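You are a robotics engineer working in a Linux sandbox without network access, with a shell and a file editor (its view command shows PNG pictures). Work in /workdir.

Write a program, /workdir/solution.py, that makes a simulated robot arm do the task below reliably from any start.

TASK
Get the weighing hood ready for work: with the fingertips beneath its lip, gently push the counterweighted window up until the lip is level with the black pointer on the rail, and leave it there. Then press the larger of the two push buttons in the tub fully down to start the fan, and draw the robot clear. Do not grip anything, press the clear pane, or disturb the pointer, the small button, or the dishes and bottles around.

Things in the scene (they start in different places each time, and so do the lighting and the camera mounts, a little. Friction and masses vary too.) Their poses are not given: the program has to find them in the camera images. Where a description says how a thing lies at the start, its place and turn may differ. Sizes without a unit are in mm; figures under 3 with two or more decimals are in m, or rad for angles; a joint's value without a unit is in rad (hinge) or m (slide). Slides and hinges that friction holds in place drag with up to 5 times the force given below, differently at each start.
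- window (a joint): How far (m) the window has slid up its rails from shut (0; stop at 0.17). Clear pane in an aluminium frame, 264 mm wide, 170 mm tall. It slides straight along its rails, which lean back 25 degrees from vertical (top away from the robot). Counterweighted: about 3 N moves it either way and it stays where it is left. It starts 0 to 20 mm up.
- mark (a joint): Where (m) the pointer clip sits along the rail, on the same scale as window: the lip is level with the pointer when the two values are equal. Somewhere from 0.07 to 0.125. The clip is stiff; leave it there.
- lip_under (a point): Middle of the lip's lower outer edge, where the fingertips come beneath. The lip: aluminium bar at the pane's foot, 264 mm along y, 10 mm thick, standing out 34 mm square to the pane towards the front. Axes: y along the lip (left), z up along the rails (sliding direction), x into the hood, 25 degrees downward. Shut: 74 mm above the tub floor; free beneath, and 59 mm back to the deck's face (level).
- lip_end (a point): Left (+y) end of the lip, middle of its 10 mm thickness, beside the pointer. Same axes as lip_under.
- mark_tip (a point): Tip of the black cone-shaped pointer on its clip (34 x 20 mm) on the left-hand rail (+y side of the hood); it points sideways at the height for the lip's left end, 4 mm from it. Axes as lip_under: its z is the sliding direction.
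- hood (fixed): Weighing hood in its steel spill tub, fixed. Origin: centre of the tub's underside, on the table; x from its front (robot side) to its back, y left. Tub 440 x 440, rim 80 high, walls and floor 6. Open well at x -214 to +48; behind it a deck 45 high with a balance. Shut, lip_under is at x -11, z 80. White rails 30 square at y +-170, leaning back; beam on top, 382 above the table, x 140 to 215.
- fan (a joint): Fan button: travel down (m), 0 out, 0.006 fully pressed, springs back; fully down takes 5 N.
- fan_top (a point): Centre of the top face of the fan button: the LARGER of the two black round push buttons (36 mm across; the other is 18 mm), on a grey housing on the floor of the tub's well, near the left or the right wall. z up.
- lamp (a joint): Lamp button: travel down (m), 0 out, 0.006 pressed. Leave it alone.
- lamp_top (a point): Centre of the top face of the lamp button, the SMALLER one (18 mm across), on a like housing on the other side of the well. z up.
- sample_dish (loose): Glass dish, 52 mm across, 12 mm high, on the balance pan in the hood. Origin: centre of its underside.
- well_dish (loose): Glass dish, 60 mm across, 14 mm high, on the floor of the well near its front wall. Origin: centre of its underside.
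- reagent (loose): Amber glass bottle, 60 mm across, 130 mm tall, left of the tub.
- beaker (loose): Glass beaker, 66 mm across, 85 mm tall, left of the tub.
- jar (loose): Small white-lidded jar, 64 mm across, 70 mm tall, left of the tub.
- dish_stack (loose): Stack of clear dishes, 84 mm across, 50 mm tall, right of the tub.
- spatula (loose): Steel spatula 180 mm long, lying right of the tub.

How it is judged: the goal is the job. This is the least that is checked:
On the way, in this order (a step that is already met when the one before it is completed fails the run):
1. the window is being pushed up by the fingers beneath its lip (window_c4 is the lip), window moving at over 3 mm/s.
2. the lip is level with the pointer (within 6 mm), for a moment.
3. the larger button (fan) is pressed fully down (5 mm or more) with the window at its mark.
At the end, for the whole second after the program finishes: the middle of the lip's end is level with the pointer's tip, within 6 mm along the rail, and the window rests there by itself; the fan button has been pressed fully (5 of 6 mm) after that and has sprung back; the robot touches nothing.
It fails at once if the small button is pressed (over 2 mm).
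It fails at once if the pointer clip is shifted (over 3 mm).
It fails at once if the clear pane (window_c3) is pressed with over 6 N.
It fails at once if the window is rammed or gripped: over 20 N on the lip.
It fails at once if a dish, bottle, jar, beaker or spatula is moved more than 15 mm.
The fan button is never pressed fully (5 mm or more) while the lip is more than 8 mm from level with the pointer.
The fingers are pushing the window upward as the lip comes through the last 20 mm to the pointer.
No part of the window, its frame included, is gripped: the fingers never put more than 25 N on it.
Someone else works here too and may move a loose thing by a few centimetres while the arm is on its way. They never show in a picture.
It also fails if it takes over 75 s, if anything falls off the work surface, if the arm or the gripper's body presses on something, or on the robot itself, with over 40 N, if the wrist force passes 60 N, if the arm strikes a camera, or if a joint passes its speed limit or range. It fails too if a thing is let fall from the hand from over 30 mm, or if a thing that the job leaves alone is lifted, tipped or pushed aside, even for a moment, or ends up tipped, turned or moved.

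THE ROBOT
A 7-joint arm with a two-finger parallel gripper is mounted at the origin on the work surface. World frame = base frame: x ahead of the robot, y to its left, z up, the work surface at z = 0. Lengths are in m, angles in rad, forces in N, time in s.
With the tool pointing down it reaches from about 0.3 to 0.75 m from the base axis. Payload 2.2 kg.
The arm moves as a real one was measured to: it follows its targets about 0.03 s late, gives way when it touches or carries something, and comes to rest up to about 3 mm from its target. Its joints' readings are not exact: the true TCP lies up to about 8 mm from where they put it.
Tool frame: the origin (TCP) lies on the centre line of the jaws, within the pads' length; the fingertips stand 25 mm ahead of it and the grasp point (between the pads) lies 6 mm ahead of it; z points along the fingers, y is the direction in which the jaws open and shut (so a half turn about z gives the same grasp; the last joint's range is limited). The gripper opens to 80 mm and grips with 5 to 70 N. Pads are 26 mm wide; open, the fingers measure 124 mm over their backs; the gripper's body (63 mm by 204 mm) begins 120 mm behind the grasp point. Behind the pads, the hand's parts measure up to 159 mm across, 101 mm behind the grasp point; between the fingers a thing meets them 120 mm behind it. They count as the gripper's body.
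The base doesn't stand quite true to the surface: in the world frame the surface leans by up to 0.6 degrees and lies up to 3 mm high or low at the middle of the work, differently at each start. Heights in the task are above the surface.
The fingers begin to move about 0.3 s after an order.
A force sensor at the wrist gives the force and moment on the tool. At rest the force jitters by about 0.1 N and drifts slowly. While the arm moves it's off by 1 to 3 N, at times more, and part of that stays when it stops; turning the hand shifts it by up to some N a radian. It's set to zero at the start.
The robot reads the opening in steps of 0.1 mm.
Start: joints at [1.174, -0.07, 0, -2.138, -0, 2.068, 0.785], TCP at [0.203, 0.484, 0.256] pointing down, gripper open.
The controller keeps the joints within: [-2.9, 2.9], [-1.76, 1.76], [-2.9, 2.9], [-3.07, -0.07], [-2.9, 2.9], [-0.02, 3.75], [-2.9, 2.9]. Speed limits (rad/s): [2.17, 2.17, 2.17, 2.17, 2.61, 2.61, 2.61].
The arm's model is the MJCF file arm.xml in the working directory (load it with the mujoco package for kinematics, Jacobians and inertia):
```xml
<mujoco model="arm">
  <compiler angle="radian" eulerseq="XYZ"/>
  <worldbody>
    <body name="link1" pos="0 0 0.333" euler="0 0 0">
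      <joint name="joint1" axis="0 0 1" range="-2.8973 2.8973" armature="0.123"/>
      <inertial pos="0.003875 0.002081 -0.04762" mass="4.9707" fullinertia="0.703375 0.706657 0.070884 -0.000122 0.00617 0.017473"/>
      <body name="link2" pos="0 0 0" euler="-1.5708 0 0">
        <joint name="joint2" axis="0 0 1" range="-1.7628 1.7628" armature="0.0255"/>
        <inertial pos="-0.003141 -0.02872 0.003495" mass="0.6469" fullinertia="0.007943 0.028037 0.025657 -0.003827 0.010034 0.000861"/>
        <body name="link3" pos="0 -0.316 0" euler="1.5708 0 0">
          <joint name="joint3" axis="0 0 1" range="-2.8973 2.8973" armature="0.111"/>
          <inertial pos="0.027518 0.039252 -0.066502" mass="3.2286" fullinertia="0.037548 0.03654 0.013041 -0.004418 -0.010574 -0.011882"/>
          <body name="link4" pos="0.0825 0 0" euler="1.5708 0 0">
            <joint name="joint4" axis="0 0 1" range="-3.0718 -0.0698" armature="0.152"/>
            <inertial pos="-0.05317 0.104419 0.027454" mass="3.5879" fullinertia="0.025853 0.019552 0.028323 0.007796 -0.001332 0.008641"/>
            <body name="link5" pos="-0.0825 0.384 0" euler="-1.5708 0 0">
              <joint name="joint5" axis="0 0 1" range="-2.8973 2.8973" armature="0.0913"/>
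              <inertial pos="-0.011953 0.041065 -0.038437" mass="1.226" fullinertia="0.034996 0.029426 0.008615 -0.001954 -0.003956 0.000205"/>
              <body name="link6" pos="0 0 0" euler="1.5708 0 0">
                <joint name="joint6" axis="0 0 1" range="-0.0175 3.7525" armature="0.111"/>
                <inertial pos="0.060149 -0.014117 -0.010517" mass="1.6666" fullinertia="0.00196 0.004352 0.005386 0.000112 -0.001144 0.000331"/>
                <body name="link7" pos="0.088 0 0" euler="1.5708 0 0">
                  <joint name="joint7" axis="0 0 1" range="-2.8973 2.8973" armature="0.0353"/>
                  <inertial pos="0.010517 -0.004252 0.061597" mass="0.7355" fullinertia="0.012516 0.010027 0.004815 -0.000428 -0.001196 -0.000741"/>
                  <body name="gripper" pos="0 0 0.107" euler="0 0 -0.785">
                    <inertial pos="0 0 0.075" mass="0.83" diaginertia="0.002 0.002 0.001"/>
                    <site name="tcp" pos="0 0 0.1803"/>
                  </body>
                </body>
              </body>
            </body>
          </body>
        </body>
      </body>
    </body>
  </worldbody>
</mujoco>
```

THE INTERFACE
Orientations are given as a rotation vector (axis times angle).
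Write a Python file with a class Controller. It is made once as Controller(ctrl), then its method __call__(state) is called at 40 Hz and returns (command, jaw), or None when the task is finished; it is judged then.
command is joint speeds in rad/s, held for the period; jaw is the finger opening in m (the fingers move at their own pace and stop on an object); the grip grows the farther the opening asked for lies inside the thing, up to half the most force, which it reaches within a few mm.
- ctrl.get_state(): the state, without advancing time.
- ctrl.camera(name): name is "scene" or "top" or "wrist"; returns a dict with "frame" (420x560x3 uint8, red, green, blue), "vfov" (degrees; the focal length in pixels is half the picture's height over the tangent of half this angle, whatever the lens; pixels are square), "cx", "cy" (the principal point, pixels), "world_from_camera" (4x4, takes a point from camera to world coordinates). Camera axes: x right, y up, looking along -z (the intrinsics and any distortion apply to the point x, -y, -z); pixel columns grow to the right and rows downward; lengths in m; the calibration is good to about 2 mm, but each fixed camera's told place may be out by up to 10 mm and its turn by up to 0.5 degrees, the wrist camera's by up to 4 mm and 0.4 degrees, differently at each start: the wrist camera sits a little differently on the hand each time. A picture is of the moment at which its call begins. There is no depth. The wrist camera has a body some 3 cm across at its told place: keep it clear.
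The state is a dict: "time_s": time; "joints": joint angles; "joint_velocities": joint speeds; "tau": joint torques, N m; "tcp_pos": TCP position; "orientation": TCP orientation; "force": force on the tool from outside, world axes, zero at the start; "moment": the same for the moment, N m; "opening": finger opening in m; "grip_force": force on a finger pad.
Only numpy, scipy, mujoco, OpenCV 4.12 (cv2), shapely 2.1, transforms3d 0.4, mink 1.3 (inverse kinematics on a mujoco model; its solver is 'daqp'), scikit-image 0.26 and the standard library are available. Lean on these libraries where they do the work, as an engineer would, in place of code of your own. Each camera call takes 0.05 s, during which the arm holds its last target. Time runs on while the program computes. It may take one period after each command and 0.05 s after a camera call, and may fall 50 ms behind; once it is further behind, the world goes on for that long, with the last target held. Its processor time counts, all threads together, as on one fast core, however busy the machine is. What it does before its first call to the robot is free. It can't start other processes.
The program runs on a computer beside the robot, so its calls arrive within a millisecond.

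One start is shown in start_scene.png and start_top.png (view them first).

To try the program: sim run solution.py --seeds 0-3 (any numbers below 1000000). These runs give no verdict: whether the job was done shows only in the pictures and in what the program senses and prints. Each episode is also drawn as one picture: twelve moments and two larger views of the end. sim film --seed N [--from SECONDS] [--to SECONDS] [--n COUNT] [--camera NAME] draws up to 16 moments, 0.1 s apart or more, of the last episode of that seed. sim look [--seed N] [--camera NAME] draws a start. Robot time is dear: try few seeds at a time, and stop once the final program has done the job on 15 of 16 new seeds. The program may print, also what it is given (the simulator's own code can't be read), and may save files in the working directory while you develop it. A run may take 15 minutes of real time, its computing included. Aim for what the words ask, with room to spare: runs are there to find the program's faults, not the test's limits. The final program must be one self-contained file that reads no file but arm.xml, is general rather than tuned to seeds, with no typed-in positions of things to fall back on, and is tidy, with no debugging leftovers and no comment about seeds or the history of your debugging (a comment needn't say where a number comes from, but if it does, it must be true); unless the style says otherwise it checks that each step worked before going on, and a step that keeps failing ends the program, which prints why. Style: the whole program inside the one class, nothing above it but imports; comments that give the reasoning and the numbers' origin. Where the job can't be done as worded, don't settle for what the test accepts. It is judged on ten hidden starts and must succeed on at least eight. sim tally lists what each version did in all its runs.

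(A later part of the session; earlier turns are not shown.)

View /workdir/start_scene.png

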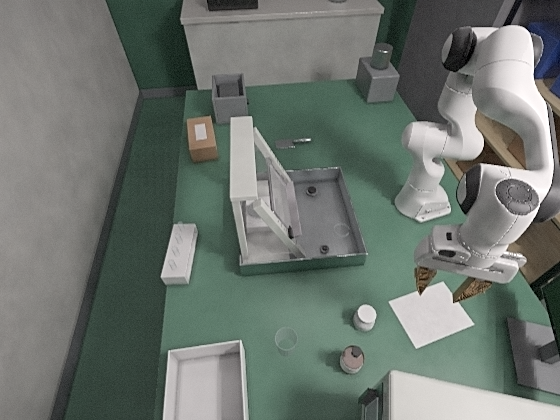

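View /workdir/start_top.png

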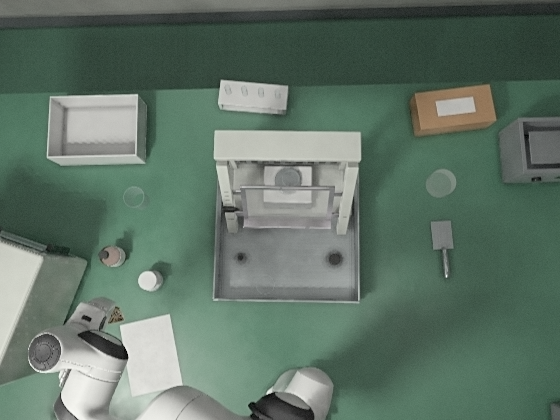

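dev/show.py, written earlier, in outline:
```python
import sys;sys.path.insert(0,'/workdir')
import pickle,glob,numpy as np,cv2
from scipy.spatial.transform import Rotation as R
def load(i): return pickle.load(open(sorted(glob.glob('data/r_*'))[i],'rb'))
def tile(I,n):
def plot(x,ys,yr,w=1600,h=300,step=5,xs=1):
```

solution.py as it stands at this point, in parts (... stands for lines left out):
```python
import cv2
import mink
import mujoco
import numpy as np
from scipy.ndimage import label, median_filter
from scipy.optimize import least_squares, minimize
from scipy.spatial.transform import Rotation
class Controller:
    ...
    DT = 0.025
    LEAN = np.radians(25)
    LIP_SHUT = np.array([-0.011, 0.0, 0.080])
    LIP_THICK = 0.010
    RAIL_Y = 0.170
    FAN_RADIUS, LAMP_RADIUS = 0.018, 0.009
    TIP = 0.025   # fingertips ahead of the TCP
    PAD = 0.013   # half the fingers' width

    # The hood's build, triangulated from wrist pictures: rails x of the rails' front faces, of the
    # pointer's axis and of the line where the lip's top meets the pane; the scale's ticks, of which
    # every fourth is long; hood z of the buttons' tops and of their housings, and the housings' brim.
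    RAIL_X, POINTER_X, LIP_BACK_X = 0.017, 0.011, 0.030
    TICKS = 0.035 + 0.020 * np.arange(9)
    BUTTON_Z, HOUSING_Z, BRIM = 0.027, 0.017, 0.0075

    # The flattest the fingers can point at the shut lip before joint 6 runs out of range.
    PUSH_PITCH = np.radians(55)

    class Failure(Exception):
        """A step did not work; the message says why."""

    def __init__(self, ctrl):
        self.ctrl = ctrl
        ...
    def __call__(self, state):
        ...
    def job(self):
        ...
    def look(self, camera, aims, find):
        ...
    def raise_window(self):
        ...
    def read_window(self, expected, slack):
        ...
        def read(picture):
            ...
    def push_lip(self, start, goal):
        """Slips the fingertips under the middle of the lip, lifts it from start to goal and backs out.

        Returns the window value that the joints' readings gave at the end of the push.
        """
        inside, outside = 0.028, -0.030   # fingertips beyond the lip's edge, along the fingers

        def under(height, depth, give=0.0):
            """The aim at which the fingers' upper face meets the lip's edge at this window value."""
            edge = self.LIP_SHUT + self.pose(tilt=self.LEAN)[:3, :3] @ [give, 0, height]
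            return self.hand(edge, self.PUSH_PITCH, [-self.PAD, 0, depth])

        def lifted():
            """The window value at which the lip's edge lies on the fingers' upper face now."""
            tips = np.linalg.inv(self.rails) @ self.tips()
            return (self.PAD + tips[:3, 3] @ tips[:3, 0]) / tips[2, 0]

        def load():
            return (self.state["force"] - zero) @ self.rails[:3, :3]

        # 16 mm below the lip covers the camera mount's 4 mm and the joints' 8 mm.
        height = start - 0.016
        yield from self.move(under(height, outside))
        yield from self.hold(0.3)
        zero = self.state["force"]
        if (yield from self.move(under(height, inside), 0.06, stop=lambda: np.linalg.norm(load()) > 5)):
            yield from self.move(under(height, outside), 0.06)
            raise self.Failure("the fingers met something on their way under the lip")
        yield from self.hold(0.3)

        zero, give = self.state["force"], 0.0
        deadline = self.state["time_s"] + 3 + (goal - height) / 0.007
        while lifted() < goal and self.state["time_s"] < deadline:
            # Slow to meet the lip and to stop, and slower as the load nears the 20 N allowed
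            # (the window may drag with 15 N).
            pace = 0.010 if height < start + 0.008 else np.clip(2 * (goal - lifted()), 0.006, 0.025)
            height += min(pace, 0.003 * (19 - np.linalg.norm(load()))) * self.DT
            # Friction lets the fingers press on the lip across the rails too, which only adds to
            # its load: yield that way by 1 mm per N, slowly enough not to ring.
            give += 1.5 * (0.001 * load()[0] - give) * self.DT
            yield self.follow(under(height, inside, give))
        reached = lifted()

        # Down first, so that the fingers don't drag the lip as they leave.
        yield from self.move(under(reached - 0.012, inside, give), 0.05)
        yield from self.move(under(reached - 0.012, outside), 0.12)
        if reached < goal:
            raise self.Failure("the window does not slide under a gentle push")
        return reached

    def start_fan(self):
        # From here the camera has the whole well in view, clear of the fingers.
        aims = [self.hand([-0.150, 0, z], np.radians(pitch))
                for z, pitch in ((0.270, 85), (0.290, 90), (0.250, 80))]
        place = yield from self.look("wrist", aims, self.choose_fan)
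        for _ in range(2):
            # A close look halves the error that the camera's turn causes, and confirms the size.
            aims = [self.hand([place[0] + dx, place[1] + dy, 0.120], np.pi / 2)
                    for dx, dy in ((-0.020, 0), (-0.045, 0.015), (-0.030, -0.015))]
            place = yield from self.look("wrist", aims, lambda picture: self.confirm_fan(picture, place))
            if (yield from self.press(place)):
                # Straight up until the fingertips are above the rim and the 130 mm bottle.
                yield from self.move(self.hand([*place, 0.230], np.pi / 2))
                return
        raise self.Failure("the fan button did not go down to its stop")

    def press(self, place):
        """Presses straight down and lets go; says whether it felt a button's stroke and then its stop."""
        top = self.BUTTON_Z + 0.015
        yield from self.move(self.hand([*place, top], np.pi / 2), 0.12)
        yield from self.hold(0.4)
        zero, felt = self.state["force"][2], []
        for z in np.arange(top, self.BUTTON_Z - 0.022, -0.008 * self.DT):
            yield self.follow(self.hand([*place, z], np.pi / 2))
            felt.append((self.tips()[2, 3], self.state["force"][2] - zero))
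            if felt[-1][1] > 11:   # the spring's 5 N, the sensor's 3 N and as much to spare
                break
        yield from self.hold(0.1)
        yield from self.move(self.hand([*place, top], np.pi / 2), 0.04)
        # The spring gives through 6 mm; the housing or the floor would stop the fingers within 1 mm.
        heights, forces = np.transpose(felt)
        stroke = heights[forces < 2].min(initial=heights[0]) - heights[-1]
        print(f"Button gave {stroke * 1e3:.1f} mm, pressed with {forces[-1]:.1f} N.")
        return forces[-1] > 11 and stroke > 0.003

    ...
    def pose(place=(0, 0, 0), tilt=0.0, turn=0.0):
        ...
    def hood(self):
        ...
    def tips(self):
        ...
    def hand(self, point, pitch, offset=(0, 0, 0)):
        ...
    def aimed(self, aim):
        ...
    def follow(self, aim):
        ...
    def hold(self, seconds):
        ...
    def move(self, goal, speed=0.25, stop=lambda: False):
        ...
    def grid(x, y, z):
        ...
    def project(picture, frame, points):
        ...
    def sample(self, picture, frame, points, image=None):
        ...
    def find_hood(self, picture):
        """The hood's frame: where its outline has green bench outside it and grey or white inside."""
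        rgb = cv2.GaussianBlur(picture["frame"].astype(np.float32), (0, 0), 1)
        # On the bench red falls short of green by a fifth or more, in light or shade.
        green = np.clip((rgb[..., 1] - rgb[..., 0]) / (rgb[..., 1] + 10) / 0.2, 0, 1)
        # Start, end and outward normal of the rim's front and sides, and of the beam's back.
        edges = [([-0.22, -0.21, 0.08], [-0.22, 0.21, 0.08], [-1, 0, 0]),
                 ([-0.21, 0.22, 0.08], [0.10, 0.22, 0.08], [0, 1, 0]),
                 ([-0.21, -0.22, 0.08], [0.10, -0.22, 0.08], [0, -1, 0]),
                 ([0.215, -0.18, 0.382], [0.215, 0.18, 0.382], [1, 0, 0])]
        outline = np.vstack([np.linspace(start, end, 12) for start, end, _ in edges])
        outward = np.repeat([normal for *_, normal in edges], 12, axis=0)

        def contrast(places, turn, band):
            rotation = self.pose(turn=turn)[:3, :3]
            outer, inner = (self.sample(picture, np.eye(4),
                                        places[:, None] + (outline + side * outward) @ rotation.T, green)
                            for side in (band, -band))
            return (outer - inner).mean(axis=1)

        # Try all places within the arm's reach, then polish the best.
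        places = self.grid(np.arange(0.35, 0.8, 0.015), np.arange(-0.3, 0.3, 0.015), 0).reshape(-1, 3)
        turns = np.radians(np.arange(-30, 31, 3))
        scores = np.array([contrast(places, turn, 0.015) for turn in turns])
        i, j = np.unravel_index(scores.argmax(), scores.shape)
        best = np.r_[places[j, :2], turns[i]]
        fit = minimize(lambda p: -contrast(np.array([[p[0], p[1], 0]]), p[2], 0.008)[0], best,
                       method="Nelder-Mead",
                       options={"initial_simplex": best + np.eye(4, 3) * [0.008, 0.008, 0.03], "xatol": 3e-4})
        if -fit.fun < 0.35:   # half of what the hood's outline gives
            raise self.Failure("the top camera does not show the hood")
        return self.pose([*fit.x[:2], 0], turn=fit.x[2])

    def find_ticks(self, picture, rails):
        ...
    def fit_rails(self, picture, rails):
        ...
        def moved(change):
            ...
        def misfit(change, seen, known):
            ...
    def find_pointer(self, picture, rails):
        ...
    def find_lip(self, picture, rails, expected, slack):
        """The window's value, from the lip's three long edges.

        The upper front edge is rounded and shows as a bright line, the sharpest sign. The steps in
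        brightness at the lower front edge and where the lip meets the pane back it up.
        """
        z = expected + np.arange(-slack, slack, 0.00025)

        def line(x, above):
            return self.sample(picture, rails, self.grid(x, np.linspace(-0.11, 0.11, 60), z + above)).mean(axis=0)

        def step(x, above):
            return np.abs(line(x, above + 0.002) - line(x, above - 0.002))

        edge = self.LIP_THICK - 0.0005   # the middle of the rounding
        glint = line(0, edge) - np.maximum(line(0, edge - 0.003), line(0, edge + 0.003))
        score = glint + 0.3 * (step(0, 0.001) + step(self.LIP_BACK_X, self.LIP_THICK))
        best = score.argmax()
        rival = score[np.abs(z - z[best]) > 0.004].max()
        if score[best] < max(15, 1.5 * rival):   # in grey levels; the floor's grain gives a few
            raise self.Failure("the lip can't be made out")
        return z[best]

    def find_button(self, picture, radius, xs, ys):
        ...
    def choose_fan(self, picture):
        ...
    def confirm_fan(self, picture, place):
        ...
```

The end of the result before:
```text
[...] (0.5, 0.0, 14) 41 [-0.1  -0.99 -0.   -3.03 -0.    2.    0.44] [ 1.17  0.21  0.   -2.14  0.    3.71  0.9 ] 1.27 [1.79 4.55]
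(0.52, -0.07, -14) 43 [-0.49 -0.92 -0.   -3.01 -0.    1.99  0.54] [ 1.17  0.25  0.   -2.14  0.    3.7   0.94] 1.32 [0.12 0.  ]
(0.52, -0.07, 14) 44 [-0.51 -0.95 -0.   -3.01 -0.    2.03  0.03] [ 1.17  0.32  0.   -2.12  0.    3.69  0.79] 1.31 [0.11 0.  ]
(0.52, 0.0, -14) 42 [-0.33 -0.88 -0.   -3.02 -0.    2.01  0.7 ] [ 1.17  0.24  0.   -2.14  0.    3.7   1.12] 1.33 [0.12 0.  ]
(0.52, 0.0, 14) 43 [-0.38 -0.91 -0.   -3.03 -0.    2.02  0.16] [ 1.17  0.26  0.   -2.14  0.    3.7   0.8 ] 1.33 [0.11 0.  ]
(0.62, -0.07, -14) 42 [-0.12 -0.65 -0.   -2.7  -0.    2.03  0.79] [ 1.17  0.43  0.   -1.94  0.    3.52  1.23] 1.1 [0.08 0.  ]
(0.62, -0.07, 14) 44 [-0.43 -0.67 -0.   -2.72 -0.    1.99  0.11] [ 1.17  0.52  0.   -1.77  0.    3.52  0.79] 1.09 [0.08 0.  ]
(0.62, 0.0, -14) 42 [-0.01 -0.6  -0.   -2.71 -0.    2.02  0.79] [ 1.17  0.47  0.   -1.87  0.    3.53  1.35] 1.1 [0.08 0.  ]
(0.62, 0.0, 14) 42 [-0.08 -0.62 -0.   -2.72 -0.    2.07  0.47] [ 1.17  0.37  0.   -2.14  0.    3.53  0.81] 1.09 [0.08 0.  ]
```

```bash
cd /workdir; cat > dev/stats.py <<'E'
from show import *
from solution import Controller
c=Controller(None)
N=len(glob.glob('data/r_*'));ims=[];crops=[]
for i in range(int(sys.argv[1]),N):
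    d=load(i);t,F,P,A,r=trace(d);Q=np.array([s['joints'] for s in d['log']]);Pr=(P-r[:3,3])@r[:3,:3]
    ins=(Pr[:,0]>8)&(abs(Pr[:,1])<.02) if 0 else (Pr[:,0]>.008)&(abs(Pr[:,1])<.02)
    F0=np.median(F[ins][5:25],0);G=F[ins]-F0
    print(i,'lip load max %.1f'%np.linalg.norm(G,axis=1).max(),'u %.1f n %.1f'%(np.percentile(-G[:,2],85),np.percentile(-G[:,0],85)),'q4 %.2f q6 %.2f'%(Q[:,3].min(),Q[:,5].max()))
    ims.append(plot(t,(F-F0).T,(-18,15),h=230))
    k=d['pics'][-3];crops+=[d['pics'][1]['frame'][:280,:,::-1],k['frame'][:280,:,::-1],d['pics'][-1]['frame'][:280,:,::-1]]
cv2.imwrite('m2.png',np.vstack(ims));cv2.imwrite('m.png',tile(crops,3))
E
cat solution.py dev/tail.py > dev/try.py; sim run dev/try.py --seeds 2-5; python dev/replay.py 1; python dev/stats.py 1
```

View /workdir/m.png

View /workdir/m2.png

```text
seed 2: ran (41.33 s, 0.28 s of it while the program computed)
  peaks (forces smoothed over 0.04 s; joint_speed as a share of its limit): {'wrist_N': 14.35, 'joint_speed': 0.51}
  printed:
    Lip at 69.6 mm, pointer at 104.3 mm.
    Lip at 104.3 mm, pointer at 104.1 mm.
    Button gave 6.4 mm, pressed with 11.7 N.
    Done: window at its mark, fan started, arm clear.
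    data/r_1799226645993.pkl
seed 3: ran (42.44 s, 0.57 s of it while the program computed)
  peaks (forces smoothed over 0.04 s; joint_speed as a share of its limit): {'wrist_N': 14.23, 'joint_speed': 0.58}
  printed:
    Lip at 56.8 mm, pointer at 87.8 mm.
    Lip at 88.4 mm, pointer at 87.8 mm.
    Button gave 4.5 mm, pressed with 11.1 N.
    Done: window at its mark, fan started, arm clear.
    data/r_1799226646203.pkl
seed 4: ran (39.1 s, 0.15 s of it while the program computed)
  peaks (forces smoothed over 0.04 s; joint_speed as a share of its limit): {'wrist_N': 13.87, 'joint_speed': 0.45}
  printed:
    Lip at 53.5 mm, pointer at 85.5 mm.
    Lip at 85.8 mm, pointer at 85.1 mm.
    Button gave 6.3 mm, pressed with 11.4 N.
    Done: window at its mark, fan started, arm clear.
    data/r_1799226646665.pkl
seed 5: ran (40.59 s, 0.24 s of it while the program computed)
  peaks (forces smoothed over 0.04 s; joint_speed as a share of its limit): {'wrist_N': 14.22, 'joint_speed': 0.47}
  printed:
    Lip at 57.4 mm, pointer at 85.4 mm.
    Lip at 85.8 mm, pointer at 85.4 mm.
    Button gave 5.0 mm, pressed with 11.8 N.
    Done: window at its mark, fan started, arm clear.
    data/r_1799226646744.pkl
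seed 2 drawn, picture: /workdir/pics/film_8_2.png
seed 3 drawn, picture: /workdir/pics/film_8_3.png
seed 4 drawn, picture: /workdir/pics/film_8_4.png
seed 5 drawn, picture: /workdir/pics/film_8_5.png
4 run

# 1 hood [ 0.579 -0.103 -0.171] 0.86 
| ticks [9 7] [-5 -2 -9  5 11  8] clip 0.35 28 lip 57/21 g46 -> 5.8 104.0
| ticks [9 7]  clip 0.34 27 lip 86/24 g56 -> 69.8 104.3
| ticks [9 7]  clip 0.35 26 lip 89/29 g54 -> 104.1 104.1
| lead 0.30 close 0.42/0.20 [-0.1    0.139] [-0.099  0.139]
# 2 hood [ 0.531 -0.03   0.032] 0.88 
| ticks [9 5] [ 3 12 -3  5  4  5] clip 0.30 28 lip 50/14 g34 -> -4.0 88.3
| ticks [9 5]  clip 0.31 27 lip 83/30 g59 -> 56.8 87.8
| ticks [9 7]  clip 0.31 27 lip 105/17 g57 -> 88.5 87.8
| lead -0.37 close 0.38/0.19 [-0.094 -0.151] [-0.093 -0.154]
# 3 hood [ 0.605  0.081 -0.177] 0.81 
| ticks [8 7] [  8  -1   0 -10  19  12] clip 0.34 27 lip 64/19 g52 -> 5.8 85.1
| ticks [8 7]  clip 0.34 28 lip 84/20 g56 -> 53.5 85.5
| ticks [8 7]  clip 0.33 28 lip 75/14 g48 -> 85.9 85.1
| lead 0.34 close 0.42/0.18 [-0.084  0.142] [-0.08   0.146]
# 4 hood [ 0.595 -0.01  -0.091] 0.85 
| ticks [9 7] [ 5  2 -2  8 13  8] clip 0.33 26 lip 65/19 g54 -> -4.5 85.6
| ticks [8 7]  clip 0.33 26 lip 110/27 g73 -> 57.4 85.4
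| ticks [8 8]  clip 0.33 26 lip 104/28 g79 -> 85.6 85.4
| lead 0.35 close 0.43/0.26 [-0.093  0.138] [-0.091  0.138]
1 lip load max 4.5 u 3.2 n 1.0 q4 -2.83 q6 3.60
2 lip load max 4.2 u 3.3 n 0.9 q4 -3.00 q6 3.71
3 lip load max 4.5 u 3.3 n 1.0 q4 -2.72 q6 3.53
4 lip load max 4.0 u 3.2 n 1.0 q4 -2.79 q6 3.59
```

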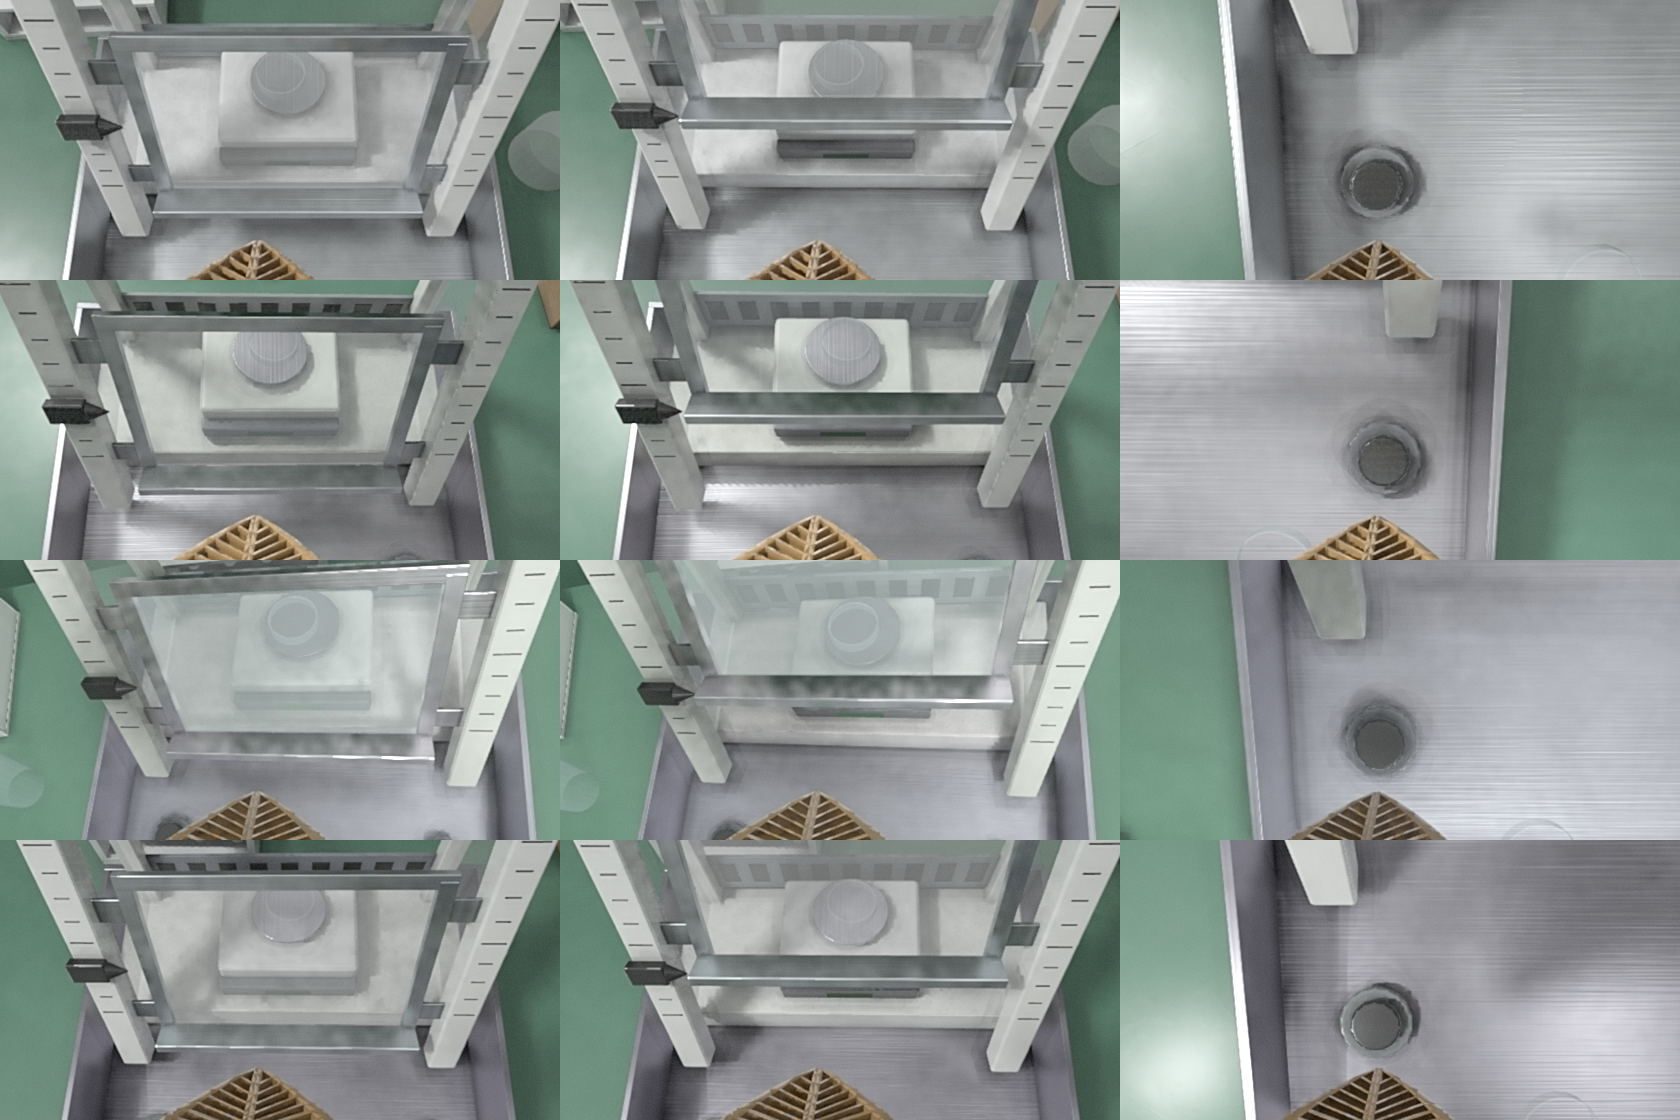

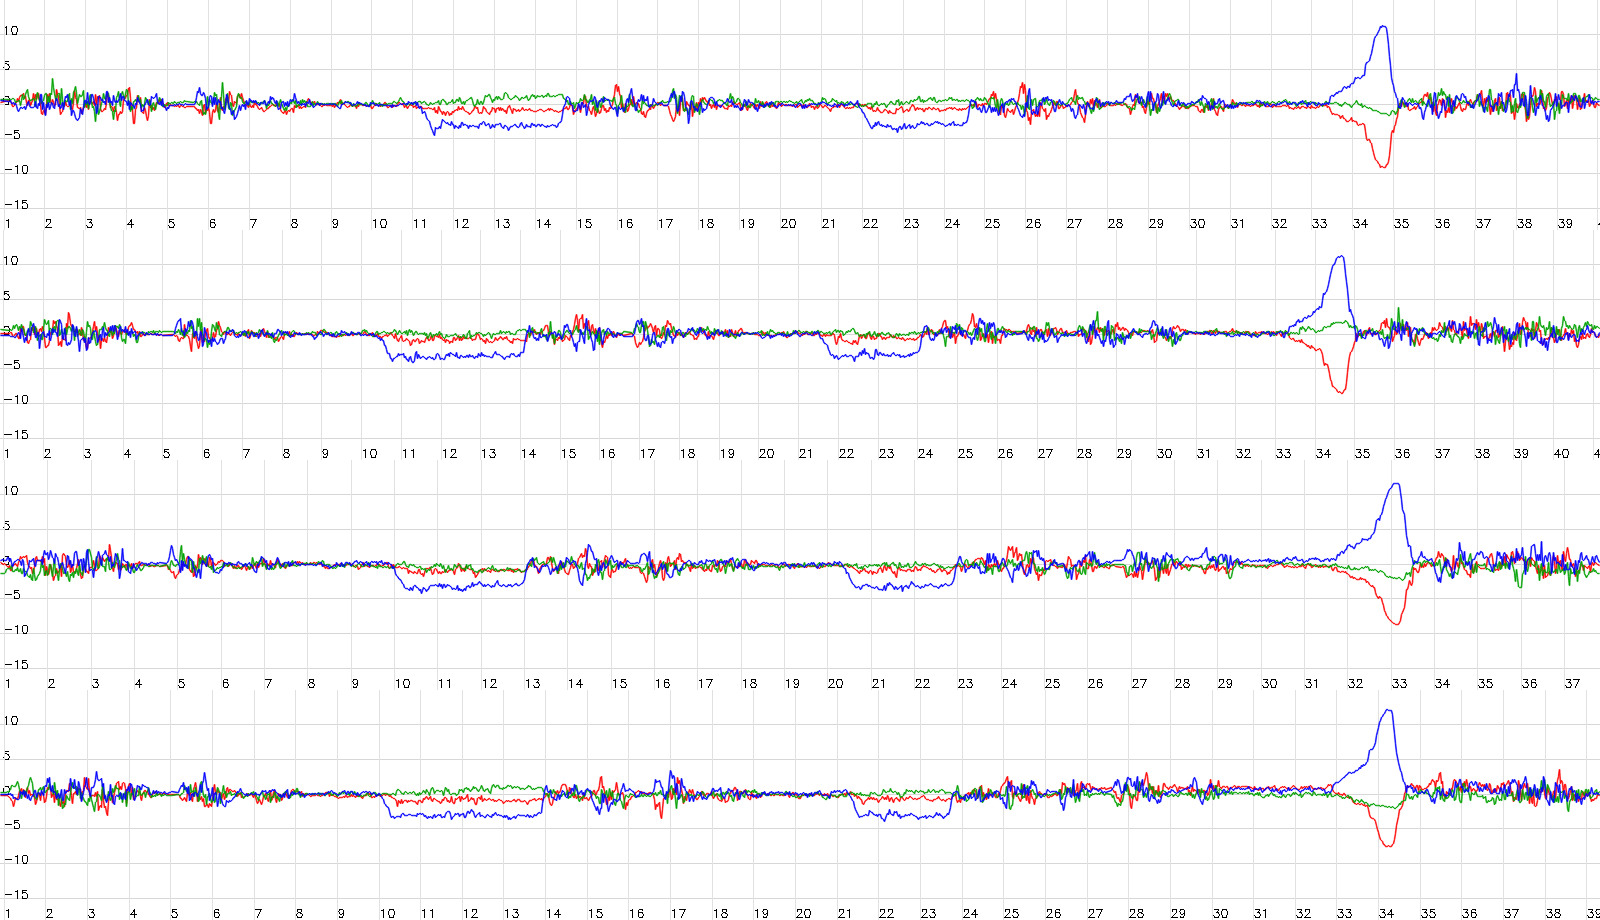

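```bash
cd /workdir; sed -i 's/TICKS = 0.035/TICKS = 0.040/' solution.py
cat > dev/bz.py <<'E'
from show import *
from solution import Controller
import io,contextlib
pl=[]
for i in range(5):
    d=load(i);P=d['pics'];c=Controller(None);c.rails=c.find_hood(P[0])@c.pose(c.LIP_SHUT,c.LEAN)
    for k in P[1:4]: c.rails=c.fit_rails(k,c.rails)
    o=[]
    for z in(.024,.027,.030,.033,.036):
        c.BUTTON_Z,c.HOUSING_Z=z,z-.01;p=c.choose_fan(P[-2]);xs,ys=p[:,None]+[-.015,.015];q,s=c.find_button(P[-1],.018,xs,ys);o.append('%s %.2f'%(((q-p)*1e3).round(),s))
    t,F,Pp,A,r=trace(d);h=c.hood();Ph=(Pp-h[:3,3])@h[:3,:3];Fz=(F@r[:3,:3].T)[:,2]
    j=Fz.argmax();w=slice(j-110,j+30);z0=np.median(Fz[j-120:j-80])
    print(i,o,'bottom z %.1f'%(Ph[j,2]*1e3),'hood z %.1f'%(h[2,3]*1e3))
    pl.append(plot((Ph[w,2]-Ph[j,2])*1e3,[Fz[w]-z0],(-2,15),w=800,h=250,step=2))
cv2.imwrite('m2.png',tile(pl,2))
E
python dev/bz.py
```

View /workdir/m2.png

```text
0 ['[ 3. -3.] 0.39', '[ 3. -1.] 0.41', '[3. 0.] 0.42', '[3. 1.] 0.44', '[3. 2.] 0.46'] bottom z 22.8 hood z -8.4
1 ['[ 1. -2.] 0.40', '[ 1. -1.] 0.40', '[1. 0.] 0.42', '[1. 1.] 0.43', '[2. 2.] 0.44'] bottom z 24.9 hood z -10.9
2 ['[ 0. -2.] 0.36', '[ 0. -2.] 0.37', '[ 1. -3.] 0.38', '[ 1. -4.] 0.39', '[ 2. -5.] 0.39'] bottom z 22.5 hood z -8.6
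3 ['[1. 1.] 0.38', '[2. 2.] 0.39', '[2. 3.] 0.41', '[4. 4.] 0.43', '[5. 6.] 0.44'] bottom z 25.7 hood z -7.5
4 ['[ 2. -1.] 0.42', '[2. 0.] 0.42', '[2. 0.] 0.43', '[2. 1.] 0.44', '[3. 2.] 0.45'] bottom z 22.8 hood z -8.8
```

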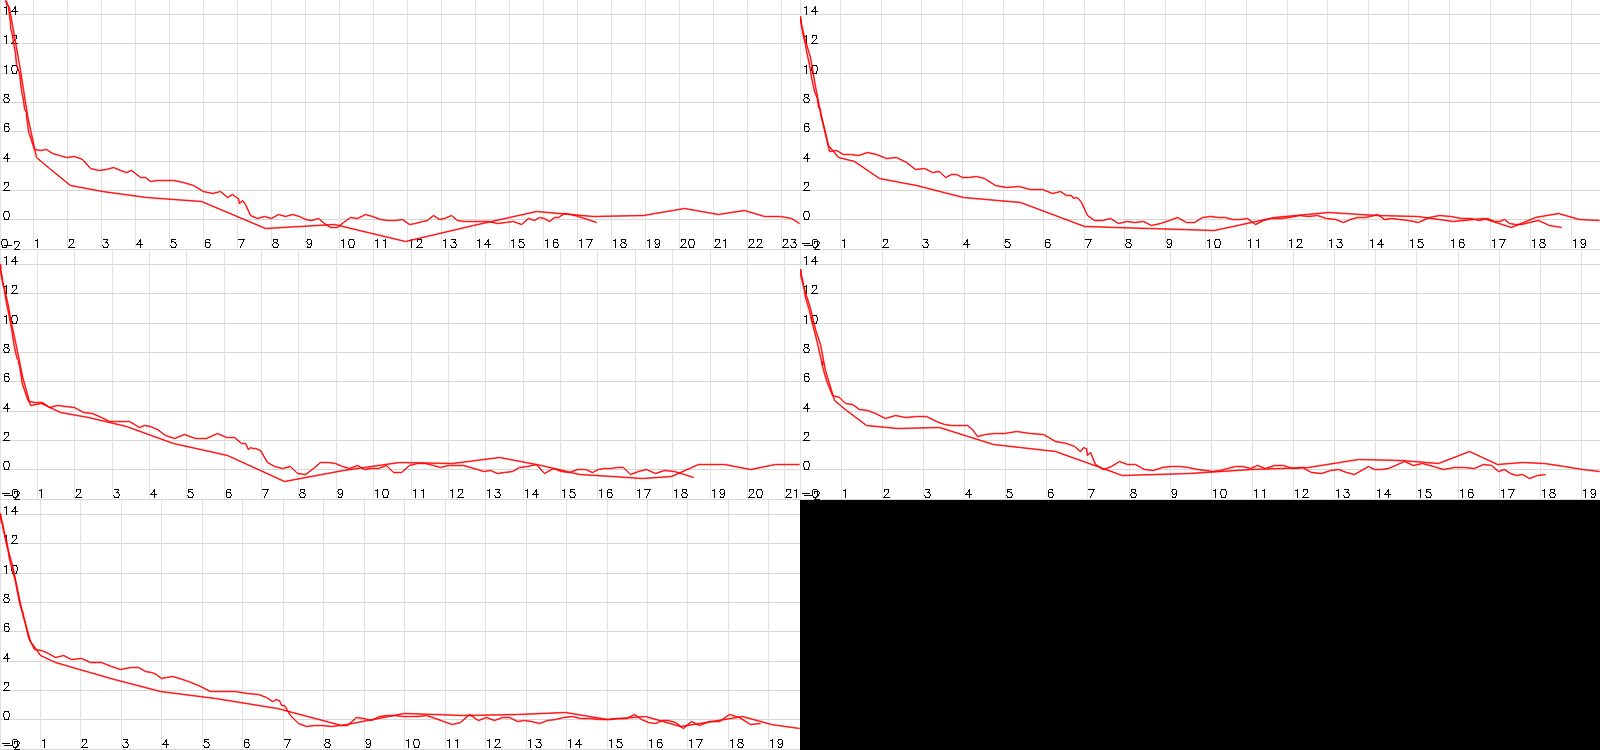

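```bash
cd /workdir; python - <<'E'
s=open('solution.py').read()
def rep(a,b):
    global s
    assert s.count(a)==1,a
    s=s.replace(a,b)
rep("""    # The hood's build, triangulated from wrist pictures: rails x of the rails' front faces, of the
    # pointer's axis and of the line where the lip's top meets the pane; the scale's ticks, of which
    # every fourth is long; hood z of the buttons' tops and of their housings, and the housings' brim.
    RAIL_X, POINTER_X, LIP_BACK_X = 0.017, 0.011, 0.030
    TICKS = 0.040 + 0.020 * np.arange(9)
    BUTTON_Z, HOUSING_Z, BRIM = 0.027, 0.017, 0.0075

    # The flattest the fingers can point at the shut lip before joint 6 runs out of range.
""","""    # The hood's build, measured in wrist pictures (the buttons' height also by touch).
    RAIL_X = 0.017                        # rails frame: the rails' front faces
    POINTER_X = 0.011                     # rails frame: the pointer's axis
    LIP_BACK_X = 0.030                    # rails frame: where the lip's top meets the pane
    TICKS = 0.040 + 0.020 * np.arange(9)  # rails frame: the scale's ticks, every fourth one long
    BUTTON_Z, HOUSING_Z = 0.031, 0.021    # hood frame: tops of the buttons and of their housings
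    BRIM = 0.0075                         # a housing's radius less its button's

    # About the flattest the fingers can point at a near hood's lip within joint 6's range.
""")
rep("A close look halves the error","A close look lessens the error")
rep("stroke > 0.003","stroke > 0.0025")
rep("""        # The spring gives through 6 mm; the housing or the floor would stop the fingers within 1 mm.
""","""        # From 2 N on the spring still gives 4 mm or more; anything solid stops the fingers in about 1 mm.
""")
rep("# in grey levels; the floor's grain gives a few","# in grey levels; the lip usually gives over 50")
rep("# On the bench red falls short of green by a fifth or more, in light or shade.","# Red falls short of green on the bench and not on the hood; a ratio holds in light and shade.")
rep("# half of what the hood's outline gives","# about half of what the hood's outline gives")
rep("zero, give = self.state[\"force\"], 0.0","zero, give, peak = self.state[\"force\"], 0.0, 0.0")
rep("""            height += min(pace, 0.003 * (19 - np.linalg.norm(load()))) * self.DT
""","""            push = np.linalg.norm(load())
            peak = max(peak, push)
            height += min(pace, 0.003 * (19 - push)) * self.DT
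""")
rep("""        reached = lifted()
""","""        reached = lifted()
        print(f"Pushed the lip with up to {peak:.1f} N.")
""")
open('solution.py','w').write(s)
E
python dev/replay.py; sim run solution.py --seeds 100-103
```

```text

# 0 hood [0.567 0.04  0.18 ] 0.69 
| ticks [9 6] [ 3 -9 -8  2 23  3] clip 0.33 26 lip 79/23 g63 -> 5.3 92.6
| ticks [9 6]  clip 0.34 26 lip 109/29 g71 -> 58.9 92.9
| ticks [9 7]  clip 0.34 26 lip 120/28 g87 -> 93.6 92.6
| lead 0.30 close 0.43/0.22 [-0.08   0.145] [-0.077  0.146]
# 1 hood [ 0.579 -0.103 -0.171] 0.86 
| ticks [9 7] [ -5  -2 -14   5  11   8] clip 0.35 28 lip 57/21 g46 -> 10.8 109.0
| ticks [9 7]  clip 0.34 27 lip 86/24 g56 -> 74.8 109.3
| ticks [9 7]  clip 0.35 26 lip 89/29 g54 -> 109.1 109.1
| lead 0.30 close 0.42/0.20 [-0.098  0.139] [-0.097  0.139]
# 2 hood [ 0.531 -0.03   0.032] 0.88 
| ticks [9 5] [ 3 12 -8  5  4  5] clip 0.30 28 lip 50/14 g34 -> 1.0 93.3
| ticks [9 5]  clip 0.31 27 lip 83/30 g59 -> 61.8 92.8
| ticks [9 7]  clip 0.31 27 lip 105/17 g57 -> 93.5 92.8
| lead -0.37 close 0.38/0.19 [-0.092 -0.151] [-0.091 -0.154]
# 3 hood [ 0.605  0.081 -0.177] 0.81 
| ticks [8 7] [  8  -1  -5 -10  19  12] clip 0.36 27 lip 64/19 g52 -> 10.8 90.3
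| ticks [8 7]  clip 0.35 27 lip 83/20 g57 -> 58.4 90.4
| ticks [8 7]  clip 0.34 28 lip 75/14 g48 -> 90.9 90.1
| lead 0.34 close 0.42/0.18 [-0.081  0.143] [-0.078  0.146]
# 4 hood [ 0.595 -0.01  -0.091] 0.85 
| ticks [9 7] [ 5  2 -7  8 13  8] clip 0.33 26 lip 65/19 g54 -> 0.5 90.6
| ticks [8 7]  clip 0.33 26 lip 110/27 g73 -> 62.4 90.4
| ticks [8 8]  clip 0.33 26 lip 104/28 g79 -> 90.6 90.4
| lead 0.35 close 0.43/0.26 [-0.091  0.138] [-0.089  0.138]
seed 100: ran (40.93 s, 0.16 s of it while the program computed)
  peaks (forces smoothed over 0.04 s; joint_speed as a share of its limit): {'wrist_N': 14.49, 'joint_speed': 0.47}
  printed:
    Pushed the lip with up to 4.3 N.
    Lip at 68.0 mm, pointer at 102.3 mm.
    Pushed the lip with up to 4.0 N.
    Lip at 102.3 mm, pointer at 102.4 mm.
    Button gave 5.0 mm, pressed with 11.4 N.
    Done: window at its mark, fan started, arm clear.
seed 101: ran (42.37 s, 0.49 s of it while the program computed)
  peaks (forces smoothed over 0.04 s; joint_speed as a share of its limit): {'wrist_N': 14.37, 'joint_speed': 0.58}
  printed:
    Pushed the lip with up to 4.2 N.
    Lip at 87.2 mm, pointer at 120.1 mm.
    Pushed the lip with up to 3.8 N.
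    Lip at 119.9 mm, pointer at 120.1 mm.
    Button gave 5.1 mm, pressed with 11.6 N.
    Done: window at its mark, fan started, arm clear.
seed 102: ran (39.58 s, 0.23 s of it while the program computed)
  peaks (forces smoothed over 0.04 s; joint_speed as a share of its limit): {'wrist_N': 13.93, 'joint_speed': 0.5}
  printed:
    Pushed the lip with up to 4.2 N.
    Lip at 64.7 mm, pointer at 93.8 mm.
    Pushed the lip with up to 4.2 N.
    Lip at 94.0 mm, pointer at 93.8 mm.
    Button gave 6.2 mm, pressed with 11.3 N.
    Done: window at its mark, fan started, arm clear.
seed 103: ran (39.56 s, 0.33 s of it while the program computed)
  peaks (forces smoothed over 0.04 s; joint_speed as a share of its limit): {'wrist_N': 13.83, 'joint_speed': 0.46}
  printed:
    Pushed the lip with up to 4.3 N.
    Lip at 40.7 mm, pointer at 74.4 mm.
    Pushed the lip with up to 4.1 N.
    Lip at 74.7 mm, pointer at 74.3 mm.
    Button gave 6.1 mm, pressed with 11.3 N.
    Done: window at its mark, fan started, arm clear.
seed 100 drawn, picture: /workdir/pics/film_12_100.png
seed 101 drawn, picture: /workdir/pics/film_12_101.png
seed 102 drawn, picture: /workdir/pics/film_12_102.png
seed 103 drawn, picture: /workdir/pics/film_12_103.png
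4 run
```

View /workdir/pics/film_12_101.png

```bash
cd /workdir; sim film --seed 101 --from 7 --to 37 --n 16 --camera wrist
```

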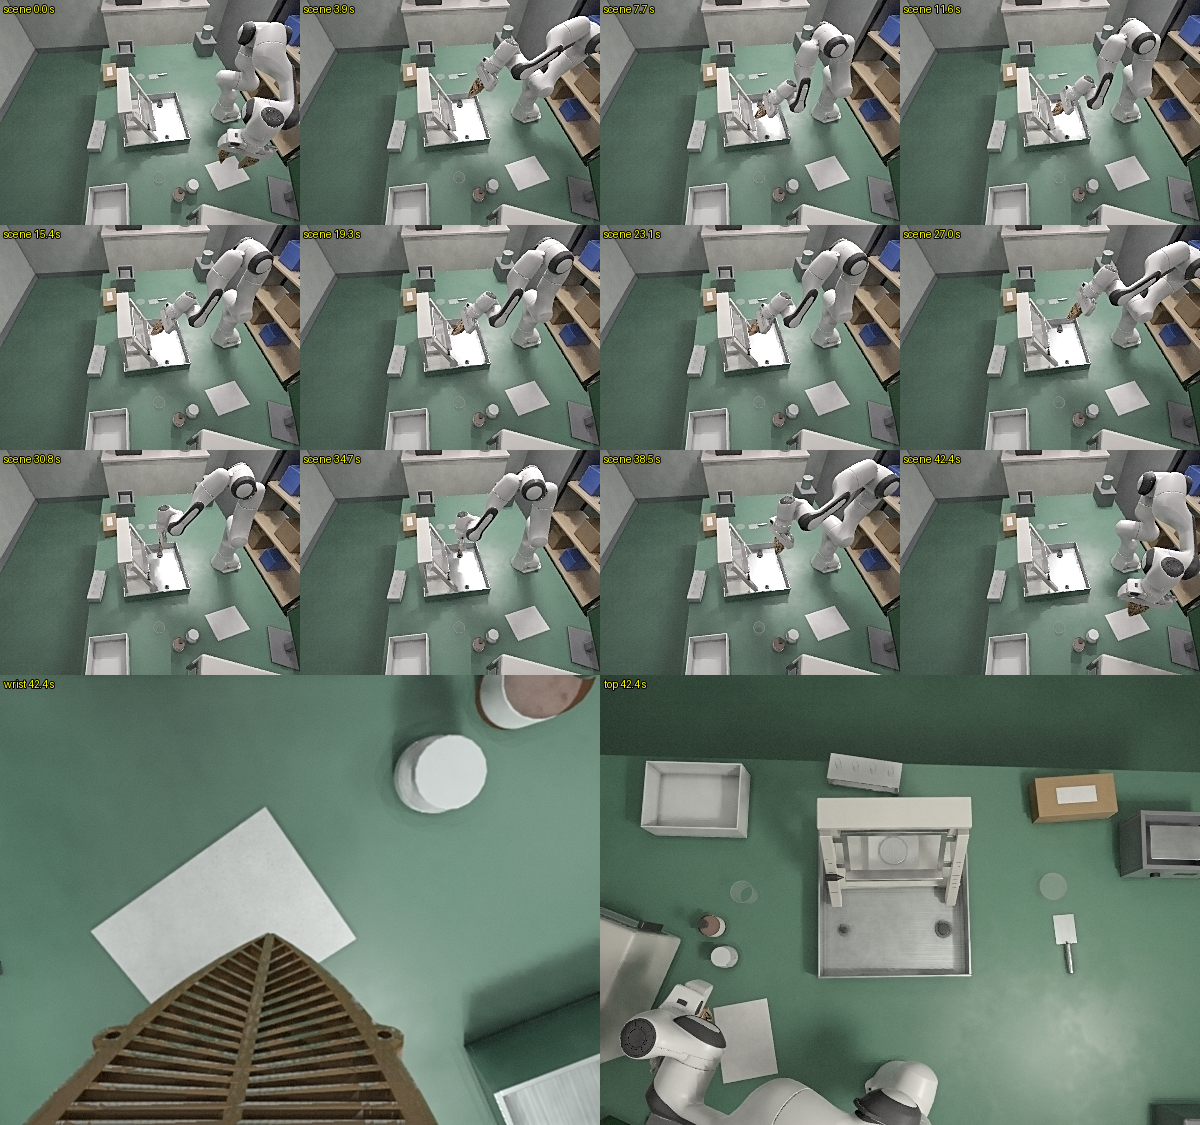

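```text
picture: /workdir/pics/part_0_101.png
```

View /workdir/pics/part_0_101.png

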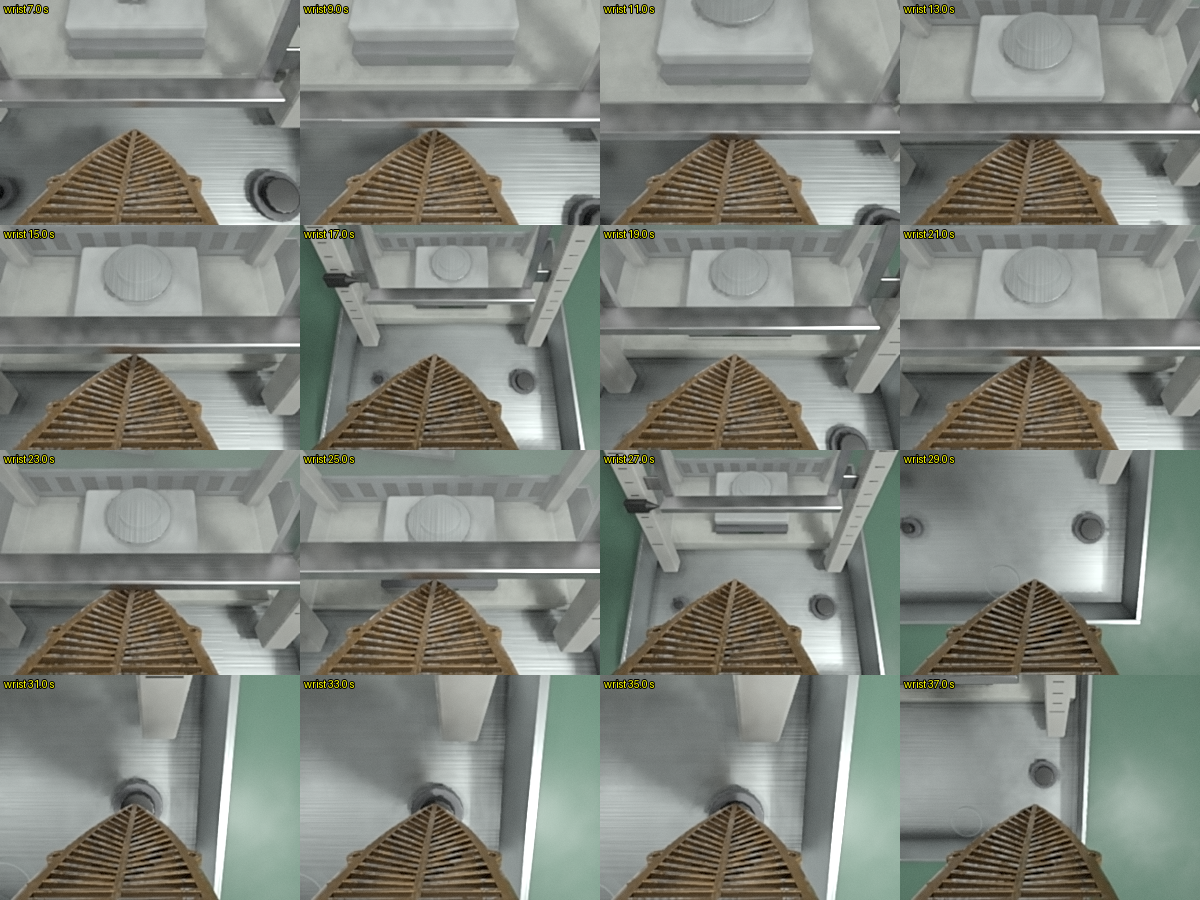

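```bash
cd /workdir; sim run solution.py --seeds 104-109 | grep -v drawn
```

```text
seed 104: ran (40.99 s, 0.17 s of it while the program computed)
  peaks (forces smoothed over 0.04 s; joint_speed as a share of its limit): {'wrist_N': 14.54, 'joint_speed': 0.52}
  printed:
    Pushed the lip with up to 4.1 N.
    Lip at 77.6 mm, pointer at 110.8 mm.
    Pushed the lip with up to 4.4 N.
    Lip at 110.8 mm, pointer at 110.8 mm.
    Button gave 4.9 mm, pressed with 11.6 N.
    Done: window at its mark, fan started, arm clear.
seed 105: ran (40.23 s, 0.18 s of it while the program computed)
  peaks (forces smoothed over 0.04 s; joint_speed as a share of its limit): {'wrist_N': 14.26, 'joint_speed': 0.63}
  printed:
    Pushed the lip with up to 4.2 N.
    Lip at 51.9 mm, pointer at 80.8 mm.
    Pushed the lip with up to 4.1 N.
    Lip at 80.5 mm, pointer at 80.6 mm.
    Button gave 5.8 mm, pressed with 11.7 N.
    Done: window at its mark, fan started, arm clear.
seed 106: ran (41.74 s, 0.64 s of it while the program computed)
  peaks (forces smoothed over 0.04 s; joint_speed as a share of its limit): {'wrist_N': 14.99, 'joint_speed': 0.48}
  printed:
    Pushed the lip with up to 4.0 N.
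    Lip at 44.5 mm, pointer at 74.8 mm.
    Pushed the lip with up to 4.3 N.
    Lip at 74.6 mm, pointer at 74.9 mm.
    Button gave 5.1 mm, pressed with 11.8 N.
    Done: window at its mark, fan started, arm clear.
seed 107: ran (38.43 s, 0.25 s of it while the program computed)
  peaks (forces smoothed over 0.04 s; joint_speed as a share of its limit): {'wrist_N': 13.96, 'joint_speed': 0.59}
  printed:
    Pushed the lip with up to 4.6 N.
    Lip at 43.0 mm, pointer at 73.5 mm.
    Pushed the lip with up to 4.0 N.
    Lip at 73.5 mm, pointer at 73.5 mm.
    Button gave 5.5 mm, pressed with 11.5 N.
    Done: window at its mark, fan started, arm clear.
seed 108: ran (18.5 s, 0.07 s of it while the program computed)
  peaks (forces smoothed over 0.04 s; joint_speed as a share of its limit): {'wrist_N': 3.59, 'joint_speed': 0.68}
  printed:
    Pushed the lip with up to 4.0 N.
    Looking again: the lip can't be made out.
    Looking again: the lip can't be made out.
    Looking again: the lip can't be made out.
    Stopped: the lip can't be made out.
seed 109: ran (41.3 s, 0.33 s of it while the program computed)
  peaks (forces smoothed over 0.04 s; joint_speed as a share of its limit): {'wrist_N': 14.33, 'joint_speed': 0.64}
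  printed:
    Pushed the lip with up to 3.9 N.
    Lip at 51.5 mm, pointer at 80.0 mm.
    Pushed the lip with up to 3.9 N.
    Lip at 79.9 mm, pointer at 80.0 mm.
    Button gave 5.9 mm, pressed with 11.6 N.
    Done: window at its mark, fan started, arm clear.
6 run
```

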